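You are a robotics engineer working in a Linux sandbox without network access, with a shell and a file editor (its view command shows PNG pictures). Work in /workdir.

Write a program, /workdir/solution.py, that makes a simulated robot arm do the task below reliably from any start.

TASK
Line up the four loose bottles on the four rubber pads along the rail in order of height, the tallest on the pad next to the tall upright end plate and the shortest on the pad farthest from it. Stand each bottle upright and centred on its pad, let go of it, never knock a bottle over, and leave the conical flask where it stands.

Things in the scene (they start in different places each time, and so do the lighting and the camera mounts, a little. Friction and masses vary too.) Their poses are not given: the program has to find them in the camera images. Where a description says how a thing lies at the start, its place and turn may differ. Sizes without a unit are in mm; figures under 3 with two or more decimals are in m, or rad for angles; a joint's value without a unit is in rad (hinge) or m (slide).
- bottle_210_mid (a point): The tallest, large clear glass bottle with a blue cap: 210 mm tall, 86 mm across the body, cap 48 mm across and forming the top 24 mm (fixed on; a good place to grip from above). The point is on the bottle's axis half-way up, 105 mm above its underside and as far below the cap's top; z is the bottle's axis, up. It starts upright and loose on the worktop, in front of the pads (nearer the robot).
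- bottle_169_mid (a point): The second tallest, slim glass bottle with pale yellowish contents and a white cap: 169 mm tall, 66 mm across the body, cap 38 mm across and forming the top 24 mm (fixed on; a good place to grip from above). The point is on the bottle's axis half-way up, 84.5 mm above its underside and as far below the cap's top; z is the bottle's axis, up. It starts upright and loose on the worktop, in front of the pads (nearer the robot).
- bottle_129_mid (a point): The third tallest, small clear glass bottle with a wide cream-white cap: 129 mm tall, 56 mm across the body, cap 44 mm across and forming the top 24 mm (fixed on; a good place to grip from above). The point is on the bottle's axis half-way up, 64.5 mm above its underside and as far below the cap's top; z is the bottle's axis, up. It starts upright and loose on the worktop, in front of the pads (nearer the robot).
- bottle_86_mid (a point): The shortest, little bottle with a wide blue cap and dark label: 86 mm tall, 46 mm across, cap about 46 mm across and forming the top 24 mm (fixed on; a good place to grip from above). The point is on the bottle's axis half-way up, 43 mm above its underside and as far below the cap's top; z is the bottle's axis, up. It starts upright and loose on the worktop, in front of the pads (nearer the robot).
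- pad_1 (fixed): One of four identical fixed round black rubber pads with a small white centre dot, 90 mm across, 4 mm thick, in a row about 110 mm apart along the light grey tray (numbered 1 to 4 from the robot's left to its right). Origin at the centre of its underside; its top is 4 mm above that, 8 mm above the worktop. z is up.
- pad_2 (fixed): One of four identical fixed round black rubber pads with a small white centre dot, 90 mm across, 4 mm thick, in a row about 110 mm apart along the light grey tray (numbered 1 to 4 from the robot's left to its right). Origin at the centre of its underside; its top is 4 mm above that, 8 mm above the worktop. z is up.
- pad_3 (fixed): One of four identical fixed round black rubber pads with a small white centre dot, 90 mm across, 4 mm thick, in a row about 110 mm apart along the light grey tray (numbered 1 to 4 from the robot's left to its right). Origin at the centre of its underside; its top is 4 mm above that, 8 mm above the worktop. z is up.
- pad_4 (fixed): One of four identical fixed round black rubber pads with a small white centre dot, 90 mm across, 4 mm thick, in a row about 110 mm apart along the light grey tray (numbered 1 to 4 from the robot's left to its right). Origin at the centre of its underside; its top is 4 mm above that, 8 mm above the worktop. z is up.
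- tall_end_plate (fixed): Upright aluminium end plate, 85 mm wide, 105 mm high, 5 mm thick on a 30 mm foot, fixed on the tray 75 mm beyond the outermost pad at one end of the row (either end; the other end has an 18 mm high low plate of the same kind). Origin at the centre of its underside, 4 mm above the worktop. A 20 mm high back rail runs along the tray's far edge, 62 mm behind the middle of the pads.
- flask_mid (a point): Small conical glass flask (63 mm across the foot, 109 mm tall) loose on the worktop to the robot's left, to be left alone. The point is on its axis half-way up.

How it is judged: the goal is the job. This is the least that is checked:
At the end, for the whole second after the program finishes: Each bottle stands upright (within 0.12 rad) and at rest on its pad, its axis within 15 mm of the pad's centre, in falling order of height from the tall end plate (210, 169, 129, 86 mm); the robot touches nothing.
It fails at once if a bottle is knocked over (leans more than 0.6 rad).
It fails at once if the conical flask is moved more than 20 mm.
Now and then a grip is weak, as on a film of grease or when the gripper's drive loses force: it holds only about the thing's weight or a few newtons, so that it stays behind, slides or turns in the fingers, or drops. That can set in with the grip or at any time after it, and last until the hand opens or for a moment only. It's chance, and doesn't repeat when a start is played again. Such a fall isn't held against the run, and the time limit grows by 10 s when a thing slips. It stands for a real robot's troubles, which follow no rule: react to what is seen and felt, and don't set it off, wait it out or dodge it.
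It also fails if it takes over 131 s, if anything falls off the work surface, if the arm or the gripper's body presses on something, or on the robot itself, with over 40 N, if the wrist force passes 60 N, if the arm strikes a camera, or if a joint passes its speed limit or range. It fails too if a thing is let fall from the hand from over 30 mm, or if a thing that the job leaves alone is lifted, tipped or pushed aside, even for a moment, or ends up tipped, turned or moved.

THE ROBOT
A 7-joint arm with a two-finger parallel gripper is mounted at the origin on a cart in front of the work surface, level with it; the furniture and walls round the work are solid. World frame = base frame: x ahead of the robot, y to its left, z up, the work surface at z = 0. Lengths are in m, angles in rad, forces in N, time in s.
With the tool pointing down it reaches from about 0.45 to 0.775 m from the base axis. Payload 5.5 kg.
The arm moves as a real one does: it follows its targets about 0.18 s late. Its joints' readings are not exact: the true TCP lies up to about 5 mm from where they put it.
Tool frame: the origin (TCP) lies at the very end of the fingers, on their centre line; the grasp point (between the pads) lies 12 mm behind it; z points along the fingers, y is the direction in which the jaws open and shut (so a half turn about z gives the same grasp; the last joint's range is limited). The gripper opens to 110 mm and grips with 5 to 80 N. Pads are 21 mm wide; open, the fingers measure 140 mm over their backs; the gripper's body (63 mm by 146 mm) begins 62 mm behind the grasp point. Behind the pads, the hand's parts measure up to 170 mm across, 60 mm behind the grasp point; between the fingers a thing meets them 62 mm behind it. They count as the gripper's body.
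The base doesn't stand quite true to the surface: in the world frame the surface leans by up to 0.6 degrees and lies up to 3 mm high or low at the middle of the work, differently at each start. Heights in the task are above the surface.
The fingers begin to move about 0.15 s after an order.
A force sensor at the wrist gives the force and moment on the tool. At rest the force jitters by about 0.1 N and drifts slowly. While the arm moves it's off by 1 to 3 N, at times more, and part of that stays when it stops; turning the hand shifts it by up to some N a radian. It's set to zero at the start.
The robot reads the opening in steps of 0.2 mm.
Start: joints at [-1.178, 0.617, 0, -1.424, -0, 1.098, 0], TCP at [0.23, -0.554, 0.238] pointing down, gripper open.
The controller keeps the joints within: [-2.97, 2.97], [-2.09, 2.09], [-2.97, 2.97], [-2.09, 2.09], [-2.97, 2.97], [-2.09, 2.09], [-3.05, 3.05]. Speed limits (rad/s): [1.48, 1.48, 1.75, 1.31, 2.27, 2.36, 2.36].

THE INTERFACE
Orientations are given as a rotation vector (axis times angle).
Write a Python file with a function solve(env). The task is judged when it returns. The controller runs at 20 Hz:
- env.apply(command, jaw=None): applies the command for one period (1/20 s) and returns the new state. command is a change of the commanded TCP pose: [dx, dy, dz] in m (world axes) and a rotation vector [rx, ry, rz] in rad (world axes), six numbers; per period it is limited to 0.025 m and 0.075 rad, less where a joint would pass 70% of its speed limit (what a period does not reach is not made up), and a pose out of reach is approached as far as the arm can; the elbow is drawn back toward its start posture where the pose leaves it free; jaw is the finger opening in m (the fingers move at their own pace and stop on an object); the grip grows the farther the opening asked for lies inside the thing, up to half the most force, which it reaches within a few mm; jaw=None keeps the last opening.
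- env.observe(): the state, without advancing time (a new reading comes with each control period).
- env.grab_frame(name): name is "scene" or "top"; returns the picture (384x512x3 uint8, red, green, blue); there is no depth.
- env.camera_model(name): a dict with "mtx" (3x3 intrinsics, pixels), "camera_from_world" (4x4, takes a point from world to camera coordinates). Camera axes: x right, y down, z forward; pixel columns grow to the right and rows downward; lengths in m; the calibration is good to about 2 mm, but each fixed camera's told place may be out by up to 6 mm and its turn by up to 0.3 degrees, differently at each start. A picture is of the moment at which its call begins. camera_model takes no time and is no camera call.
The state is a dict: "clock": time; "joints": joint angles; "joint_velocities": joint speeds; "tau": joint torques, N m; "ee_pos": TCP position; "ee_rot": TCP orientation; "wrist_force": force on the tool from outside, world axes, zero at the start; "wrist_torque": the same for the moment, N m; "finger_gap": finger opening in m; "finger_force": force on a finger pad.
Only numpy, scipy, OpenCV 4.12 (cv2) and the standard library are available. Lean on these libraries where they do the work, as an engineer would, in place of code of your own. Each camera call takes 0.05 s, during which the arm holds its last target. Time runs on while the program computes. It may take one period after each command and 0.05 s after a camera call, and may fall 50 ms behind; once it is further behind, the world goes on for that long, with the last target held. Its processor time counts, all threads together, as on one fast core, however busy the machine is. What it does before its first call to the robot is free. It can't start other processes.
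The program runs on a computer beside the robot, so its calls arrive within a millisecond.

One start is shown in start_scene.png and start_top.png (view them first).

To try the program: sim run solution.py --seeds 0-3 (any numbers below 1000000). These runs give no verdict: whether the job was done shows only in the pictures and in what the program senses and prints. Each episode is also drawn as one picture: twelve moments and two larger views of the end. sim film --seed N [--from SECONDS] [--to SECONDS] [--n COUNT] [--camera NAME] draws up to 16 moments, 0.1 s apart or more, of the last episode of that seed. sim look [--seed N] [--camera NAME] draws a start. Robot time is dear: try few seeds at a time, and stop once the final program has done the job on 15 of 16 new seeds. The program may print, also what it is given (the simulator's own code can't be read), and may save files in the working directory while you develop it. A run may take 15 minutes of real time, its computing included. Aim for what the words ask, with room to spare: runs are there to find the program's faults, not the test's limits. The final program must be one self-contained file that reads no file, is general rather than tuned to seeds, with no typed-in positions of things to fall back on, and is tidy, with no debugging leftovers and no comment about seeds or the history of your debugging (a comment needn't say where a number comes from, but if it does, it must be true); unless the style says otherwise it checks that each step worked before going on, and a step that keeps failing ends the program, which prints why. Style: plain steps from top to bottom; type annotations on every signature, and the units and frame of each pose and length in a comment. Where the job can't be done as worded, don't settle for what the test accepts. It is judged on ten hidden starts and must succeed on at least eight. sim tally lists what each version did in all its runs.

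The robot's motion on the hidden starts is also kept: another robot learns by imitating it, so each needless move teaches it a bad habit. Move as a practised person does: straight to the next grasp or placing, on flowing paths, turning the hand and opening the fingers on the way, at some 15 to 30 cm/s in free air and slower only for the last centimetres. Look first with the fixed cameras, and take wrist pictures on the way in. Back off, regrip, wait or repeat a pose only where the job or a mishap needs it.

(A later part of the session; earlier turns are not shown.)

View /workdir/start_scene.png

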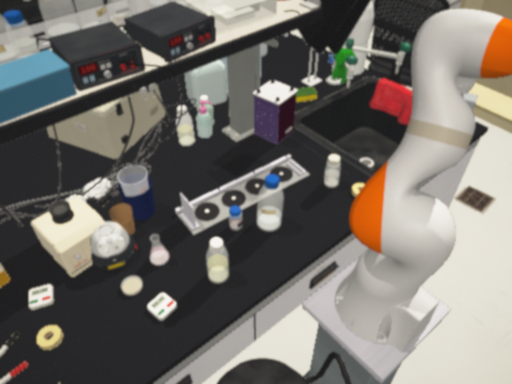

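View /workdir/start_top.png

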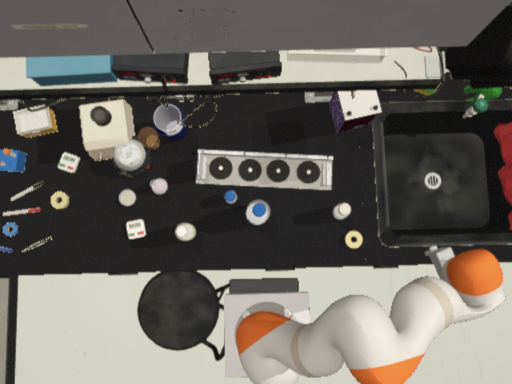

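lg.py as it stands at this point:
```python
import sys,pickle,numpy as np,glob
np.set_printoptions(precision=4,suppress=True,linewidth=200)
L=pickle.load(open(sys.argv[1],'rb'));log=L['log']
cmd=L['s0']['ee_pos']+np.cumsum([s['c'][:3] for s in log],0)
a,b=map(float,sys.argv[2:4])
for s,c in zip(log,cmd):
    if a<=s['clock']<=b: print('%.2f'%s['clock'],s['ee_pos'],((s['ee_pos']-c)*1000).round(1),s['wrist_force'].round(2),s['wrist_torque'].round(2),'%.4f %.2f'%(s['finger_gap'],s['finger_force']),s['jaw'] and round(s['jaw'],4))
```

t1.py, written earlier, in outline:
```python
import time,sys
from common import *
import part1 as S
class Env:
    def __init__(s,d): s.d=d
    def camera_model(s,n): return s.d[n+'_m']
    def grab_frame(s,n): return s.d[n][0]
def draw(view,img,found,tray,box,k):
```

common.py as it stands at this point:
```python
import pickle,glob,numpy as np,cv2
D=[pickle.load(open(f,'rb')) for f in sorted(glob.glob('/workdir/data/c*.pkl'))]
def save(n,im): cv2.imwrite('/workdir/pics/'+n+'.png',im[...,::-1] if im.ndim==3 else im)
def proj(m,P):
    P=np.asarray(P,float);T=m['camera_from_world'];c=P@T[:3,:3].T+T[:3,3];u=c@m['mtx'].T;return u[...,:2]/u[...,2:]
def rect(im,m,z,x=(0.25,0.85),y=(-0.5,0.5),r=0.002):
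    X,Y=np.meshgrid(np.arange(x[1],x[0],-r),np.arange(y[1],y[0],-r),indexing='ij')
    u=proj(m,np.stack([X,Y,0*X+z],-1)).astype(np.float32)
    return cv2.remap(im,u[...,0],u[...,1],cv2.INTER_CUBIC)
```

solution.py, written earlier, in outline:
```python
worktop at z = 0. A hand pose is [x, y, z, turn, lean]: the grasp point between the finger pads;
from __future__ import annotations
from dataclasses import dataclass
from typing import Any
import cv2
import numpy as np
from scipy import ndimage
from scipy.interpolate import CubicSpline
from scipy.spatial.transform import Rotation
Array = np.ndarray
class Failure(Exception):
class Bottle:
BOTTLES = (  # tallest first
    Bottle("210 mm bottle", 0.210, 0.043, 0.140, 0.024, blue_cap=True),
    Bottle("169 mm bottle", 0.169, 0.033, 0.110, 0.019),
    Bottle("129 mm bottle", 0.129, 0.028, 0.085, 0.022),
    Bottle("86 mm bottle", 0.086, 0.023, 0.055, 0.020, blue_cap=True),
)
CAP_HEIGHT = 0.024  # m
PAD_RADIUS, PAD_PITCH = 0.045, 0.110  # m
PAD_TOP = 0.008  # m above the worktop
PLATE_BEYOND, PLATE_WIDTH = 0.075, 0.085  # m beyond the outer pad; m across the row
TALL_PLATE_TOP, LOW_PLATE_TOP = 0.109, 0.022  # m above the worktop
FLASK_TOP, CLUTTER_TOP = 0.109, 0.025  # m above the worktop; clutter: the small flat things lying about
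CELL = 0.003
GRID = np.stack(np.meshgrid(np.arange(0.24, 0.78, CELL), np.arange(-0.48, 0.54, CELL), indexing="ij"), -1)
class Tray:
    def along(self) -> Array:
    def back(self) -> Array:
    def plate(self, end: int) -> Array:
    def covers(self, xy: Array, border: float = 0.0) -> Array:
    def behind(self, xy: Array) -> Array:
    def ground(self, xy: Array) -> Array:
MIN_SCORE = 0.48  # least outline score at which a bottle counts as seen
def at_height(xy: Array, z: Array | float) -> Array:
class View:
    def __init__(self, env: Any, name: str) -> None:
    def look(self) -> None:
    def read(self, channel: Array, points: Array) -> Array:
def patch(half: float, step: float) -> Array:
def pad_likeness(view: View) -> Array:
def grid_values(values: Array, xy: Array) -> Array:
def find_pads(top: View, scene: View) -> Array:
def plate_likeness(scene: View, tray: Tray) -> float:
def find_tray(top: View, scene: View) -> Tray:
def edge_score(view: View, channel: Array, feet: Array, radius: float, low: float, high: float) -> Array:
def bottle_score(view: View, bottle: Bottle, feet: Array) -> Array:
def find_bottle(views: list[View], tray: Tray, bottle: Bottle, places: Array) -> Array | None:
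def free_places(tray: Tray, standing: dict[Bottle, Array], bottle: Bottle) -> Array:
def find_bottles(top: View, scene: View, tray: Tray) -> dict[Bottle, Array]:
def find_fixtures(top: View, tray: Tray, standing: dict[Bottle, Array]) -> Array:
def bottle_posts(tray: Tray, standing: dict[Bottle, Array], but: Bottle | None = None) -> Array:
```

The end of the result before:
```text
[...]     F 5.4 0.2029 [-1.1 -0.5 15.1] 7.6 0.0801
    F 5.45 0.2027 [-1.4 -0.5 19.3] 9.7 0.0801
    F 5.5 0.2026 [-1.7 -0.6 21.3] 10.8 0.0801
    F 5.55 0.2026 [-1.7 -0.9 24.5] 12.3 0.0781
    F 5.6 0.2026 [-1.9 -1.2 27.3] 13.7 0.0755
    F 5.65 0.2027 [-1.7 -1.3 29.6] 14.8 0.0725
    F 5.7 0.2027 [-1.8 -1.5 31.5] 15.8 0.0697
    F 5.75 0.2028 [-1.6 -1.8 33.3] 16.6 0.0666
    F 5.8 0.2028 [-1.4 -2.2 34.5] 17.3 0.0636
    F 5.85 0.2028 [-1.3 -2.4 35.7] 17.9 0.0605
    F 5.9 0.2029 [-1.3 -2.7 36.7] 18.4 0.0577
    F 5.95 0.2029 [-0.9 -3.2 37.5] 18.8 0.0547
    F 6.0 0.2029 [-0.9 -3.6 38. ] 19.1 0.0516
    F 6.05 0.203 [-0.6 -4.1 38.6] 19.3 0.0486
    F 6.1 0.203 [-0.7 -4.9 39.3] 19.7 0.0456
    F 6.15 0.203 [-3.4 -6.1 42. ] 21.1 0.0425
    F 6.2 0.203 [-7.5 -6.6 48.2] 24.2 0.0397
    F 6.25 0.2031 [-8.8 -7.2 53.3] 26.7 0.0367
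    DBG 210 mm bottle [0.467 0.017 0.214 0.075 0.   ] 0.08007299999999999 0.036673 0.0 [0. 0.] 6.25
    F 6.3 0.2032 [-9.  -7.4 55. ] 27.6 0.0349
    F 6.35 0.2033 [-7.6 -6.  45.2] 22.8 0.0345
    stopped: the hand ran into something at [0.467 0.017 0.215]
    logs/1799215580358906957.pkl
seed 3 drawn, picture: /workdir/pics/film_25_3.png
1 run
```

```bash
cd /workdir; sim film --seed 3 --from 3.9 --to 6.3 --n 12; python3 lg.py logs/1799215580358906957.pkl 3.9 5.6
```

View /workdir/pics/film_25_3.png

```text
picture: /workdir/pics/part_1_3.png
3.90 [0.466 0.017 0.202] [-0.  0.  0.] [-0.06 -0.16  0.01] [-0.01  0.01 -0.  ] 0.0575 0.00 0.047
3.95 [0.466 0.017 0.202] [-0.  0. -0.] [ 0.04 -0.17 -0.15] [-0.01  0.    0.  ] 0.0547 0.00 0.044
4.00 [0.466 0.017 0.202] [-0.  0.  0.] [-0.09 -0.09  0.  ] [-0.02  0.01 -0.01] 0.0516 0.00 0.041
4.05 [0.466 0.017 0.202] [-0.  0. -0.] [-0.59 -0.52  0.08] [-0.09  0.08  0.01] 0.0486 0.18 0.038
4.10 [0.466 0.017 0.202] [-0. -0.  0.] [-0.96 -0.87  1.5 ] [-0.17  0.2   0.02] 0.0456 0.84 0.035
4.15 [0.4659 0.017  0.202 ] [-0. -0.  0.] [-1.17 -1.33  4.13] [-0.23  0.35  0.02] 0.0425 2.70 0.034
4.20 [0.4661 0.0169 0.2022] [ 0.1 -0.1  0.2] [-1.   -2.61 16.81] [-0.44 -0.04  0.01] 0.0399 15.21 0.034
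4.25 [0.4665 0.0169 0.2025] [ 0.5 -0.1  0.5] [-0.56 -3.04 22.17] [-0.51 -0.29 -0.01] 0.0371 21.34 0.034
4.30 [0.4666 0.0169 0.2026] [ 0.6 -0.1  0.6] [-1.09 -3.16 23.75] [-0.53 -0.17  0.01] 0.0354 21.78 0.034
4.35 [0.4666 0.0169 0.2026] [ 0.6 -0.1  0. ] [-1.19 -3.17 23.26] [-0.52 -0.16  0.  ] 0.0349 22.73 0.08
4.40 [0.4666 0.0169 0.2027] [ 0.6 -0.1  0.1] [-0.9  -2.87 20.4 ] [-0.46 -0.15 -0.  ] 0.0347 19.96 0.08
4.45 [0.4665 0.0169 0.2028] [ 0.5 -0.1  0.2] [-0.96 -2.53 16.83] [-0.41 -0.11 -0.01] 0.0345 16.63 0.08
4.50 [0.4664 0.0169 0.2028] [ 0.4 -0.1  0.2] [-0.88 -2.08 12.15] [-0.32 -0.23 -0.03] 0.0436 6.10 0.08
4.55 [0.4663 0.0169 0.2028] [ 0.3 -0.1  0.2] [-0.48 -1.11  4.83] [-0.18 -0.12 -0.02] 0.0605 2.38 0.08
4.60 [0.4661 0.017  0.2027] [ 0.1 -0.   0.1] [-0.23 -0.75  0.92] [-0.11  0.01 -0.02] 0.0731 0.43 0.08
4.65 [0.466  0.017  0.2026] [ 0.  -0.  -1.3] [-0.13 -0.02 -0.16] [-0.02  0.01  0.01] 0.0777 0.00 0.08
4.70 [0.466  0.017  0.2027] [-0.1  0.  -3.1] [-0.11  0.06 -0.27] [-0.01  0.01  0.  ] 0.0792 0.00 0.08
4.75 [0.466  0.017  0.2033] [-0.1  0.  -5.4] [ 0.04 -0.1  -0.67] [-0.01  0.01  0.01] 0.0796 0.00 0.08
4.80 [0.466  0.017  0.2045] [-0.2  0.  -7.4] [-0.09 -0.05 -1.14] [-0.01  0.01  0.  ] 0.0799 0.00 0.08
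4.85 [0.466  0.017  0.2064] [-0.2  0.  -7.9] [-0.19  0.23 -0.99] [-0.02  0.01 -0.  ] 0.0801 0.00 0.08
4.90 [0.4661 0.017  0.2086] [-0.2  0.  -6.4] [-0.34  0.06 -0.43] [-0.02  0.02 -0.  ] 0.0801 0.00 0.08
4.95 [0.4662 0.017  0.2107] [-0.2  0.  -3. ] [-0.51 -0.04  0.25] [-0.01  0.02 -0.  ] 0.0801 0.00 0.08
5.00 [0.4663 0.017  0.2122] [-0.2  0.1  1.4] [-0.14 -0.17  0.49] [-0.02  0.01 -0.  ] 0.0801 0.00 0.08
5.05 [0.4664 0.0169 0.2126] [-0.1  0.1  5.3] [ 0.14 -0.18  0.75] [-0.02 -0.    0.  ] 0.0801 0.00 0.08
5.10 [0.4665 0.0169 0.2117] [-0.1  0.   7.4] [ 0.06 -0.42  0.68] [-0.03  0.   -0.  ] 0.0801 0.00 0.08
5.15 [0.4665 0.0169 0.2099] [-0.1  0.   7.4] [ 0.12 -0.14  0.19] [-0.02  0.    0.  ] 0.0801 0.00 0.08
5.20 [0.4665 0.0169 0.2077] [-0.1  0.   5.9] [-0.09 -0.19 -0.41] [-0.02  0.01 -0.  ] 0.0801 0.00 0.08
5.25 [0.4665 0.0169 0.2057] [-0.1  0.   3.9] [ 0.08 -0.36 -0.53] [-0.02  0.   -0.  ] 0.0801 0.00 0.08
5.30 [0.4665 0.0169 0.2042] [-0.1 -0.   2.3] [ 0.06 -0.13 -0.8 ] [-0.01  0.   -0.  ] 0.0801 0.00 0.08
5.35 [0.4665 0.0169 0.2032] [-0.1  0.   1.3] [-0.64 -0.36  3.94] [-0.05  0.29 -0.  ] 0.0801 2.82 0.08
5.40 [0.4666 0.0169 0.2029] [-0.  -0.   0.9] [-1.14 -0.51 15.06] [-0.09  0.83  0.02] 0.0801 7.62 0.077
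5.45 [0.4667 0.0169 0.2027] [ 0.1 -0.   0.7] [-1.36 -0.5  19.31] [-0.1   1.06  0.01] 0.0801 9.66 0.074
5.50 [0.4668 0.0169 0.2026] [ 0.2 -0.   0.6] [-1.7  -0.59 21.27] [-0.11  1.19  0.01] 0.0801 10.77 0.071
5.55 [0.4668 0.0169 0.2026] [ 0.2 -0.   0.6] [-1.68 -0.9  24.46] [-0.15  1.33  0.03] 0.0781 12.33 0.068
5.60 [0.4669 0.0169 0.2026] [ 0.3 -0.   0.7] [-1.85 -1.16 27.31] [-0.21  1.41  0.03] 0.0755 13.69 0.065
```

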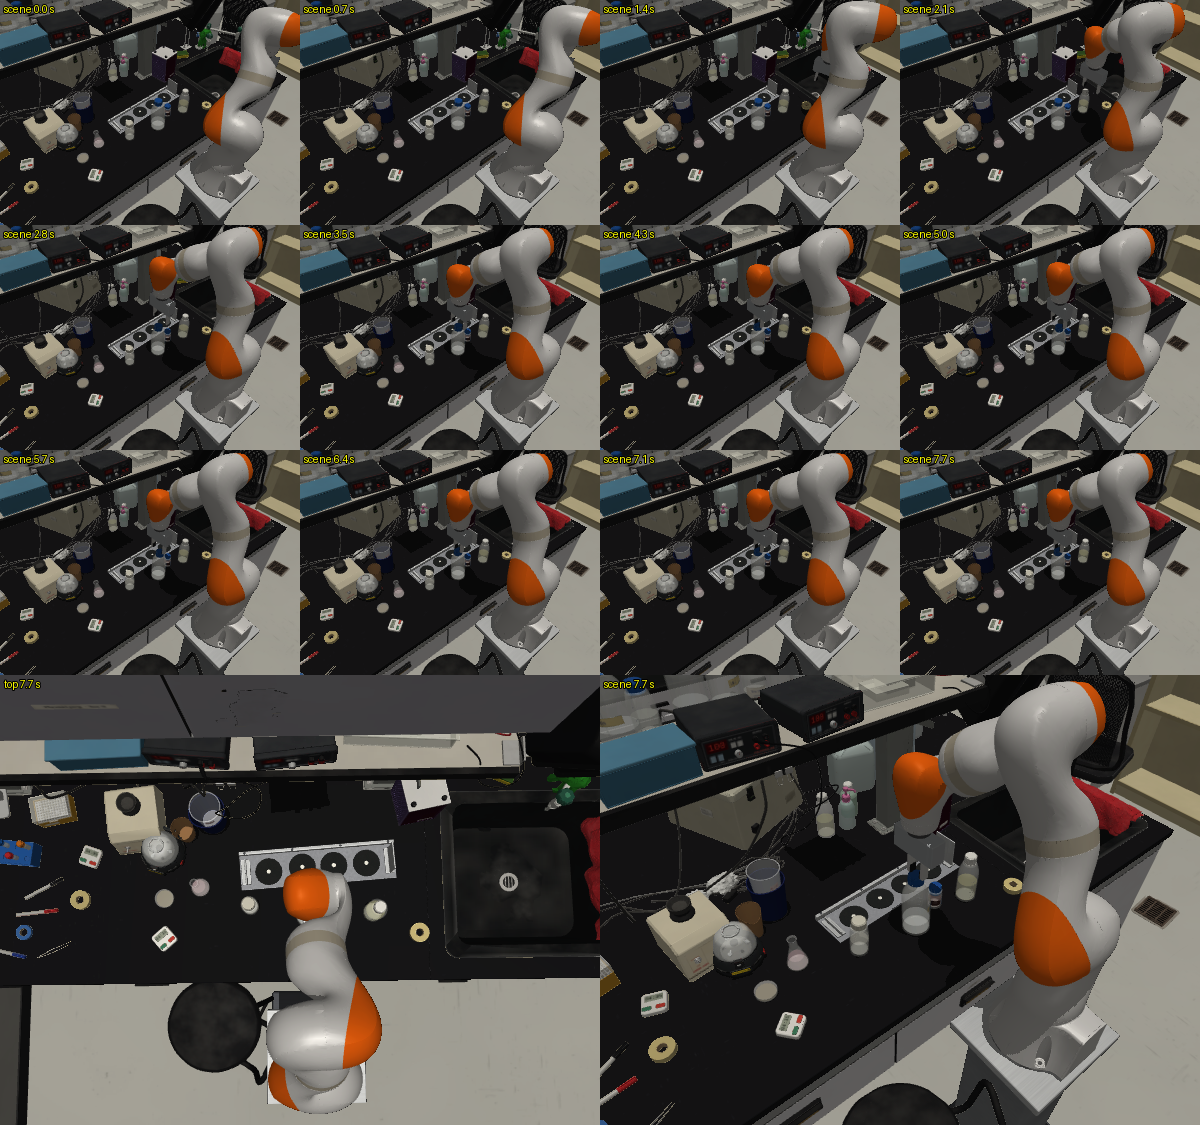

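```bash
cd /workdir; sim run dev_early.py --seeds 0
```

```text
seed 0: ran (25.1 s, 0.1 s of it while the program computed)
  peaks (forces smoothed over 0.04 s; joint_speed as a share of its limit): {'wrist_N': 45.55, 'joint_speed': 0.61}
  printed:
    DBG 210 mm bottle [ 0.446  0.126  0.214 -0.015  0.   ] 0.048608 0.045786999999999994 0.179 [ 1.1 -0. ] 4.4
    F 6.4 0.2076 [ 0.2  1.9 38.3] 21.1 0.046
    DBG down [-0.1  0.1  9.6] [ 0.636  0.03   0.21  -0.015  0.   ] 21.1 6.4
    F 6.45 0.2064 [-2.7 -0.5 43.5] 23.7 0.046
    F 6.5 0.206 [-2.4 -0.5 36.8] 24.2 0.046
    F 6.55 0.2063 [-0.1 -0.7 12.6] 23.6 0.0462
    DBG 169 mm bottle [ 0.535  0.215  0.173 -0.015  0.   ] 0.038626 0.037107 -0.053 [ 0.5 -0. ] 9.35
    F 11.9 0.1664 [ 1.5 -3.1 36.8] 23.3 0.0373
    DBG down [-0.2  0.   9.4] [ 0.63  -0.079  0.169 -0.015  0.   ] 23.3 11.9
    F 11.95 0.1655 [-0.7 -1.  49.8] 25.9 0.0375
    F 12.0 0.1651 [-1.1 -0.3 42. ] 26.2 0.0375
    F 12.05 0.1655 [ 0.3 -0.1 18.7] 25.3 0.0375
    DBG 129 mm bottle [ 0.467 -0.143  0.133 -0.015  0.   ] 0.044702 0.041013 0.041 [ 2. -0.] 14.75
    F 16.55 0.1268 [ 0.4  0.1 41.6] 23.8 0.0414
    DBG down [ 0.  -0.   9.8] [ 0.633 -0.198  0.129 -0.015  0.   ] 23.8 16.55
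    F 16.6 0.1257 [-2.5  0.8 49.4] 26.7 0.0417
    F 16.65 0.1253 [-2.3  0.9 40.8] 27.5 0.0417
    F 16.7 0.1256 [ 0.5  0.8 15.5] 26.8 0.0417
    DBG 86 mm bottle [ 0.379 -0.182  0.09  -0.015  0.   ] None 0.037758 0.0 [ 2. -0.] 19.75
    F 22.05 0.0835 [ 2.3 -1.3 30.5] 20.8 0.0378
    DBG down [-0.2  0.1  9.5] [ 0.631 -0.303  0.086 -0.015  0.   ] 20.8 22.05
    F 22.1 0.0825 [-0.9 -1.4 44.8] 23.4 0.0378
    F 22.15 0.0822 [-2.  -0.6 38.1] 24.1 0.0378
    F 22.2 0.0825 [ 0.8 -0.8 16.4] 23.2 0.0378
    DBG [ 1.5 -2. ] [0.64]
    the 210 mm bottle stands 2.5 mm from the centre of its pad
    DBG [-3. -4.] [0.56]
    the 169 mm bottle stands 5.0 mm from the centre of its pad
    DBG [1. 1.] [0.59]
    the 129 mm bottle stands 1.4 mm from the centre of its pad
    DBG [ 0.  -0.5] [0.8]
    the 86 mm bottle stands 0.5 mm from the centre of its pad
    done: all four bottles stand on their pads
    logs/1799215655756654519.pkl
seed 0 drawn, picture: /workdir/pics/film_26_0.png
1 run
```

```bash
cd /workdir; cat > fin.py <<'E'
import sys
from t1 import Env,D
from common import *
import solution as S
np.set_printoptions(precision=2,suppress=True,linewidth=200)
rows=[]
for f in sys.argv[1:]:
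    L=pickle.load(open(f,'rb'));d={n+'_m':L['M'][n] for n in L['M']};d['top']=[L['pics'][0][2]];d['scene']=[L['pics'][1][2]]
    e=Env(d);top,sc=S.View(e,'top'),S.View(e,'scene');tray=S.find_tray(top,sc)
    emp=[max(S.bottle_score(top,b,S.at_height(p+S.patch(.04,.002),.008)).max() for p in tray.pads) for b in S.BOTTLES]
    d['top']=[L['pics'][-2][2]];d['scene']=[L['pics'][-1][2]];top.look();sc.look();o=[];row=[]
    for b,p in zip(S.BOTTLES,tray.pads):
        P=S.patch(.015,.0005);F=S.at_height(p+P,.008)
        a=S.bottle_score(top,b,F);c=S.bottle_score(sc,b,F)
        o.append('%s %.2f %s %.2f |'%(P[a.argmax()]*1000,a.max(),P[c.argmax()]*1000,c.max()))
        G=S.at_height(p+np.stack(np.meshgrid(np.linspace(.075,-.055,195),np.linspace(.065,-.065,195),indexing='ij'),-1),.008)
        im=np.stack([top.read(np.ascontiguousarray(d['top'][0][...,k]),G) for k in range(3)],-1).copy()
        px=lambda q:tuple((np.array([.065-(q-p)[1],.075-(q-p)[0]])*1492*16).astype(int).tolist())
        k=(top.centre[2]-.008)/(top.centre[2]-.008-b.height);C=top.centre[:2]-top.shift[:2]
        cv2.circle(im,px(p),int(.045*1492*16),(255,0,0),1,cv2.LINE_AA,4);cv2.circle(im,px(p),int(b.radius*1492*16),(0,255,0),1,cv2.LINE_AA,4)
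        cv2.circle(im,px(C+(p-C)*k),int(b.cap_radius*k*1492*16),(255,0,255),1,cv2.LINE_AA,4);row.append(im)
    print(f[-10:],'empty',np.array(emp),*o);rows.append(np.hstack(row))
if len(rows)%2: rows.append(0*rows[0])
save('m',np.vstack([np.hstack(rows[i:i+2]) for i in range(0,len(rows),2)]))
E
python3 fin.py logs/1799215655756654519.pkl logs/1799215422719232198.pkl logs/1799215427326802328.pkl logs/1799215427295710715.pkl
```

View /workdir/pics/m.png

```text
654519.pkl empty [0.11 0.42 0.37 0.1 ] [ 1.5 -2. ] 0.64 [ 2.5 -4.5] 0.58 | [-3. -4.] 0.56 [-1. -7.] 0.65 | [1. 1.] 0.59 [1.5 0. ] 0.58 | [ 0.  -0.5] 0.80 [3.5 0. ] 0.43 |
232198.pkl empty [0.11 0.42 0.37 0.1 ] [ 2.5 -2. ] 0.66 [ 4. -4.] 0.59 | [-3. -5.] 0.57 [-1.  -7.5] 0.65 | [0.  1.5] 0.60 [1. 0.] 0.59 | [0. 0.] 0.79 [4.  0.5] 0.44 |
802328.pkl empty [0.11 0.38 0.4  0.1 ] [ 3.  -3.5] 0.68 [ 1.5 -4. ] 0.75 | [-1.   2.5] 0.58 [-1.   1.5] 0.67 | [-3.5 -2.5] 0.74 [-1.  -3.5] 0.62 | [1.5 1.5] 0.85 [ 7. -2.] 0.51 |
710715.pkl empty [0.09 0.41 0.36 0.1 ] [ 0.5 -5.5] 0.77 [ 1.5 -9.5] 0.78 | [-1. -3.] 0.64 [ 0.5 -5. ] 0.72 | [-3.5  2. ] 0.72 [-1.  1.] 0.65 | [-4.5  2.5] 0.01 [8.5 6. ] 0.08 |
```

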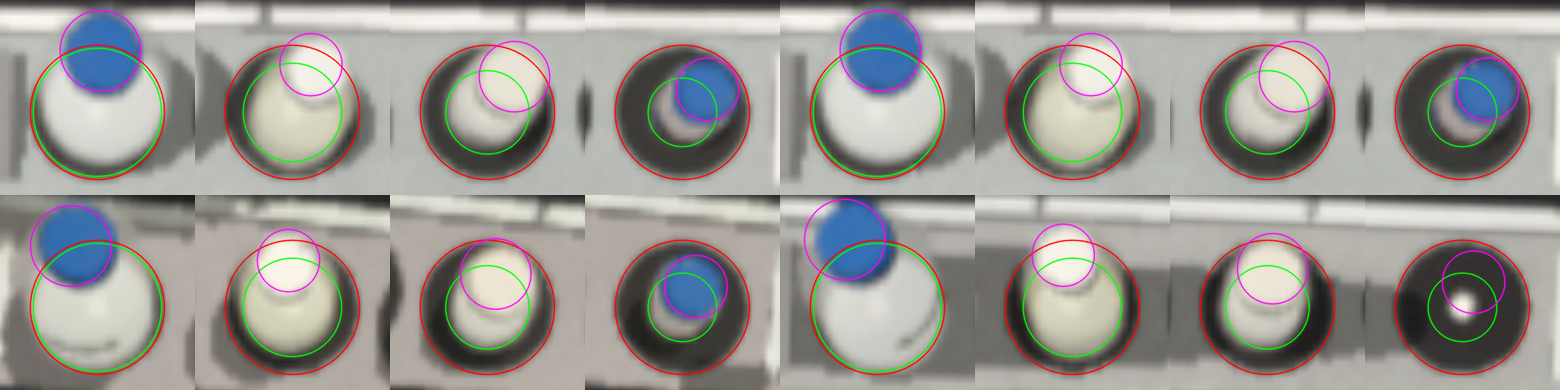

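```bash
cd /workdir; cat > t4.py <<'E'
from t1 import *
import solution as S
R={b:[] for b in S.BOTTLES}
for d in D:
    e=Env(d);top,sc=S.View(e,'top'),S.View(e,'scene');tray=S.find_tray(top,sc);f=S.find_bottles(top,sc,tray)
    for b,xy in f.items():
        P=S.patch(.008,.0005);F=S.at_height(xy+P,0.)
        fit=lambda s:P[s.argmax()]*1000
        body=fit(S.edge_score(top,top.grey,F,b.radius,.003,b.shoulder))
        cap=fit(S.edge_score(top,top.blue,F,b.cap_radius,b.height-.02,b.height) if b.blue_cap else S.edge_score(top,top.grey,F,b.cap_radius,b.height-.004,b.height))
        R[b].append(np.r_[xy-top.centre[:2],body,cap,fit(S.bottle_score(sc,b,F))])
for b,r in R.items():
    r=np.array(r);print(b.name)
    for n,k in(('body',2),('cap',4),('scene',6)):
        c=np.polyfit(r[:,1],r[:,k+1],1);print('  ',n,'y slope mm/m %.1f off %.1f res %.1f'%(*c,np.std(r[:,k+1]-np.polyval(c,r[:,1]))),'x mean %.1f sd %.1f'%(r[:,k].mean(),r[:,k].std()))
E
python3 t4.py;  python3 lg.py logs/1799215427295710715.pkl 4.0 6.9 | awk 'NR<16||NR%2'
```

```text
210 mm bottle
   body y slope mm/m 9.1 off -0.3 res 2.6 x mean -1.3 sd 2.9
   cap y slope mm/m -0.6 off 0.1 res 0.5 x mean 0.1 sd 0.6
   scene y slope mm/m -5.4 off 0.6 res 2.5 x mean -2.3 sd 2.4
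169 mm bottle
   body y slope mm/m -7.5 off 0.2 res 1.5 x mean -1.6 sd 1.5
   cap y slope mm/m 3.7 off -0.6 res 1.1 x mean 1.0 sd 1.4
   scene y slope mm/m -6.6 off -1.7 res 1.4 x mean 0.1 sd 1.6
129 mm bottle
   body y slope mm/m 0.2 off -0.3 res 1.1 x mean -0.7 sd 1.3
   cap y slope mm/m -1.0 off -0.3 res 2.0 x mean -0.6 sd 2.3
   scene y slope mm/m -10.4 off -2.1 res 1.8 x mean -0.1 sd 2.3
86 mm bottle
   body y slope mm/m 1.7 off 0.4 res 0.6 x mean -0.2 sd 0.5
   cap y slope mm/m -0.6 off -0.0 res 0.3 x mean 0.1 sd 0.2
   scene y slope mm/m -0.1 off -3.7 res 2.7 x mean 3.3 sd 3.0
4.02 [0.4803 0.1001 0.1905] [-0.   0.   0.1] [-0.25  0.29  0.12] [0.03 0.42 0.01] 0.0725 0.00 0.062
4.07 [0.4803 0.1001 0.1905] [-0. -0.  0.] [0.04 0.22 0.23] [ 0.04  0.42 -0.  ] 0.0697 0.00 0.059
4.12 [0.4803 0.1001 0.1905] [-0. -0.  0.] [-0.11  0.21  0.27] [ 0.03  0.41 -0.  ] 0.0666 0.00 0.056
4.17 [0.4803 0.1002 0.1905] [-0.  0.  0.] [-0.22  0.21  0.18] [ 0.03  0.41 -0.  ] 0.0636 0.00 0.053
4.22 [0.4803 0.1001 0.1905] [-0. -0.  0.] [-0.19 -0.68  1.28] [-0.21  0.39 -0.06] 0.0605 0.54 0.05
4.27 [0.4803 0.1001 0.1905] [-0.  -0.1  0. ] [-0.22 -0.78  1.37] [-0.2   0.41 -0.05] 0.0577 0.56 0.047
4.32 [0.4803 0.1001 0.1905] [-0.  -0.1  0. ] [-0.44 -0.63  1.47] [-0.19  0.42 -0.05] 0.0547 0.54 0.044
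4.37 [0.4803 0.1001 0.1905] [-0.  -0.1  0. ] [-0.3  -0.82  1.29] [-0.2   0.43 -0.05] 0.0516 0.54 0.041
4.42 [0.4803 0.1001 0.1905] [-0.  -0.1  0. ] [-0.24 -0.74  1.41] [-0.19  0.45 -0.05] 0.0486 0.53 0.04
4.47 [0.4803 0.1    0.1905] [-0.  -0.1  0. ] [-0.4  -0.83  0.85] [-0.3   0.47 -0.07] 0.0462 40.01 0.04
4.52 [0.4803 0.1001 0.1905] [-0.  -0.1 -1.6] [-0.28 -1.05  0.89] [-0.29  0.46 -0.07] 0.0462 39.99 None
4.57 [0.4802 0.1    0.1906] [-0.1 -0.2 -4.4] [ 0.09  0.49 -6.14] [0.13 0.73 0.01] 0.0462 39.96 None
4.62 [0.48   0.1    0.1913] [-0.3 -0.1 -8.8] [ 0.14  0.23 -6.53] [0.1  0.72 0.01] 0.0462 39.96 None
4.67 [0.48   0.1    0.1931] [ -0.4  -0.2 -13.9] [ 0.19  0.4  -7.04] [ 0.1   0.72 -0.  ] 0.0462 39.96 None
4.72 [0.48   0.1    0.1962] [ -0.8  -0.4 -18.4] [ 0.21  0.03 -7.1 ] [0.09 0.75 0.01] 0.0462 39.96 None
4.82 [0.4805 0.1001 0.2064] [ -3.4  -2.  -20.3] [-0.16  0.6  -6.36] [0.07 0.77 0.  ] 0.0462 39.96 None
4.92 [0.4825 0.1012 0.2179] [ -9.   -5.2 -12.8] [-1.12 -0.6  -4.83] [ 0.03  0.76 -0.01] 0.0462 39.96 None
5.02 [0.4878 0.1041 0.2256] [-17.1  -9.8  -5. ] [-1.86 -0.4  -4.8 ] [ 0.01  0.82 -0.02] 0.0462 39.96 None
5.12 [0.4976 0.1097 0.2288] [-25.2 -14.3  -1.6] [-1.71 -1.06 -5.51] [ 0.    0.84 -0.02] 0.0462 39.96 None
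5.22 [0.5122 0.1178 0.2299] [-31.  -17.5  -0.5] [-1.12 -0.56 -6.37] [ 0.03  0.81 -0.01] 0.0462 39.96 None
5.32 [0.5303 0.1279 0.2304] [-33.7 -19.   -0.1] [-0.44  0.19 -6.46] [0.06 0.75 0.01] 0.0462 39.96 None
5.42 [0.5502 0.1389 0.2305] [-34.5 -19.5   0. ] [-0.98  0.78 -5.77] [0.08 0.71 0.  ] 0.0462 39.96 None
5.52 [0.5706 0.1503 0.2305] [-34.6 -19.6   0.1] [-1.14  0.07 -5.37] [0.08 0.71 0.01] 0.0462 39.96 None
5.62 [0.5911 0.1618 0.2305] [-33.3 -18.9   0. ] [-0.06  0.36 -5.38] [0.11 0.69 0.01] 0.0462 39.96 None
5.72 [0.6109 0.1728 0.2305] [-29.1 -16.5   0. ] [ 1.12  0.34 -5.36] [0.13 0.62 0.02] 0.0462 39.96 None
5.82 [0.6281 0.1825 0.2304] [-21.9 -12.5   0.8] [ 1.3   0.93 -6.01] [0.17 0.56 0.03] 0.0462 39.96 0.0459
5.92 [0.6412 0.19   0.2297] [-13.6  -7.7   4.8] [ 1.1   0.52 -4.91] [0.18 0.54 0.04] 0.0464 26.04 0.0459
6.02 [0.6495 0.1947 0.2268] [-6.6 -3.7 10.6] [ 1.08  1.04 -4.72] [0.16 0.53 0.03] 0.0464 24.00 0.0459
6.12 [0.6536 0.197  0.2206] [-2.4 -1.3 13.1] [ 0.53  0.65 -5.21] [0.14 0.6  0.02] 0.0464 23.98 0.0459
6.22 [0.655  0.1978 0.2129] [-0.9 -0.5 10. ] [ 0.34  0.33 -6.1 ] [0.12 0.69 0.01] 0.0464 23.99 0.0459
6.32 [0.6554 0.1981 0.2067] [-0.5 -0.2  5.4] [ 0.06  0.22 -6.52] [0.1  0.71 0.  ] 0.0464 23.99 0.0459
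6.42 [0.6556 0.1982 0.2032] [-0.4 -0.1  2.9] [-0.08  0.32 -6.16] [0.1  0.72 0.01] 0.0464 23.99 0.0459
6.52 [0.6557 0.1982 0.2012] [-0.3 -0.1  2.1] [-0.25  0.12 -5.81] [0.1  0.7  0.01] 0.0464 23.99 0.0459
6.62 [0.6557 0.1982 0.1997] [-0.3 -0.1  1.8] [-0.22  0.08 -5.78] [0.09 0.69 0.01] 0.0464 23.99 0.0459
6.72 [0.6557 0.1982 0.1984] [-0.3 -0.1  1.7] [-0.64 -0.46 -0.99] [-0.11  0.46 -0.04] 0.0464 23.99 0.0459
6.82 [0.6564 0.1982 0.1981] [ 0.4 -0.1 -0.2] [-0.03 -3.13 17.23] [-0.85 -0.39 -0.18] 0.0464 24.24 0.08
```

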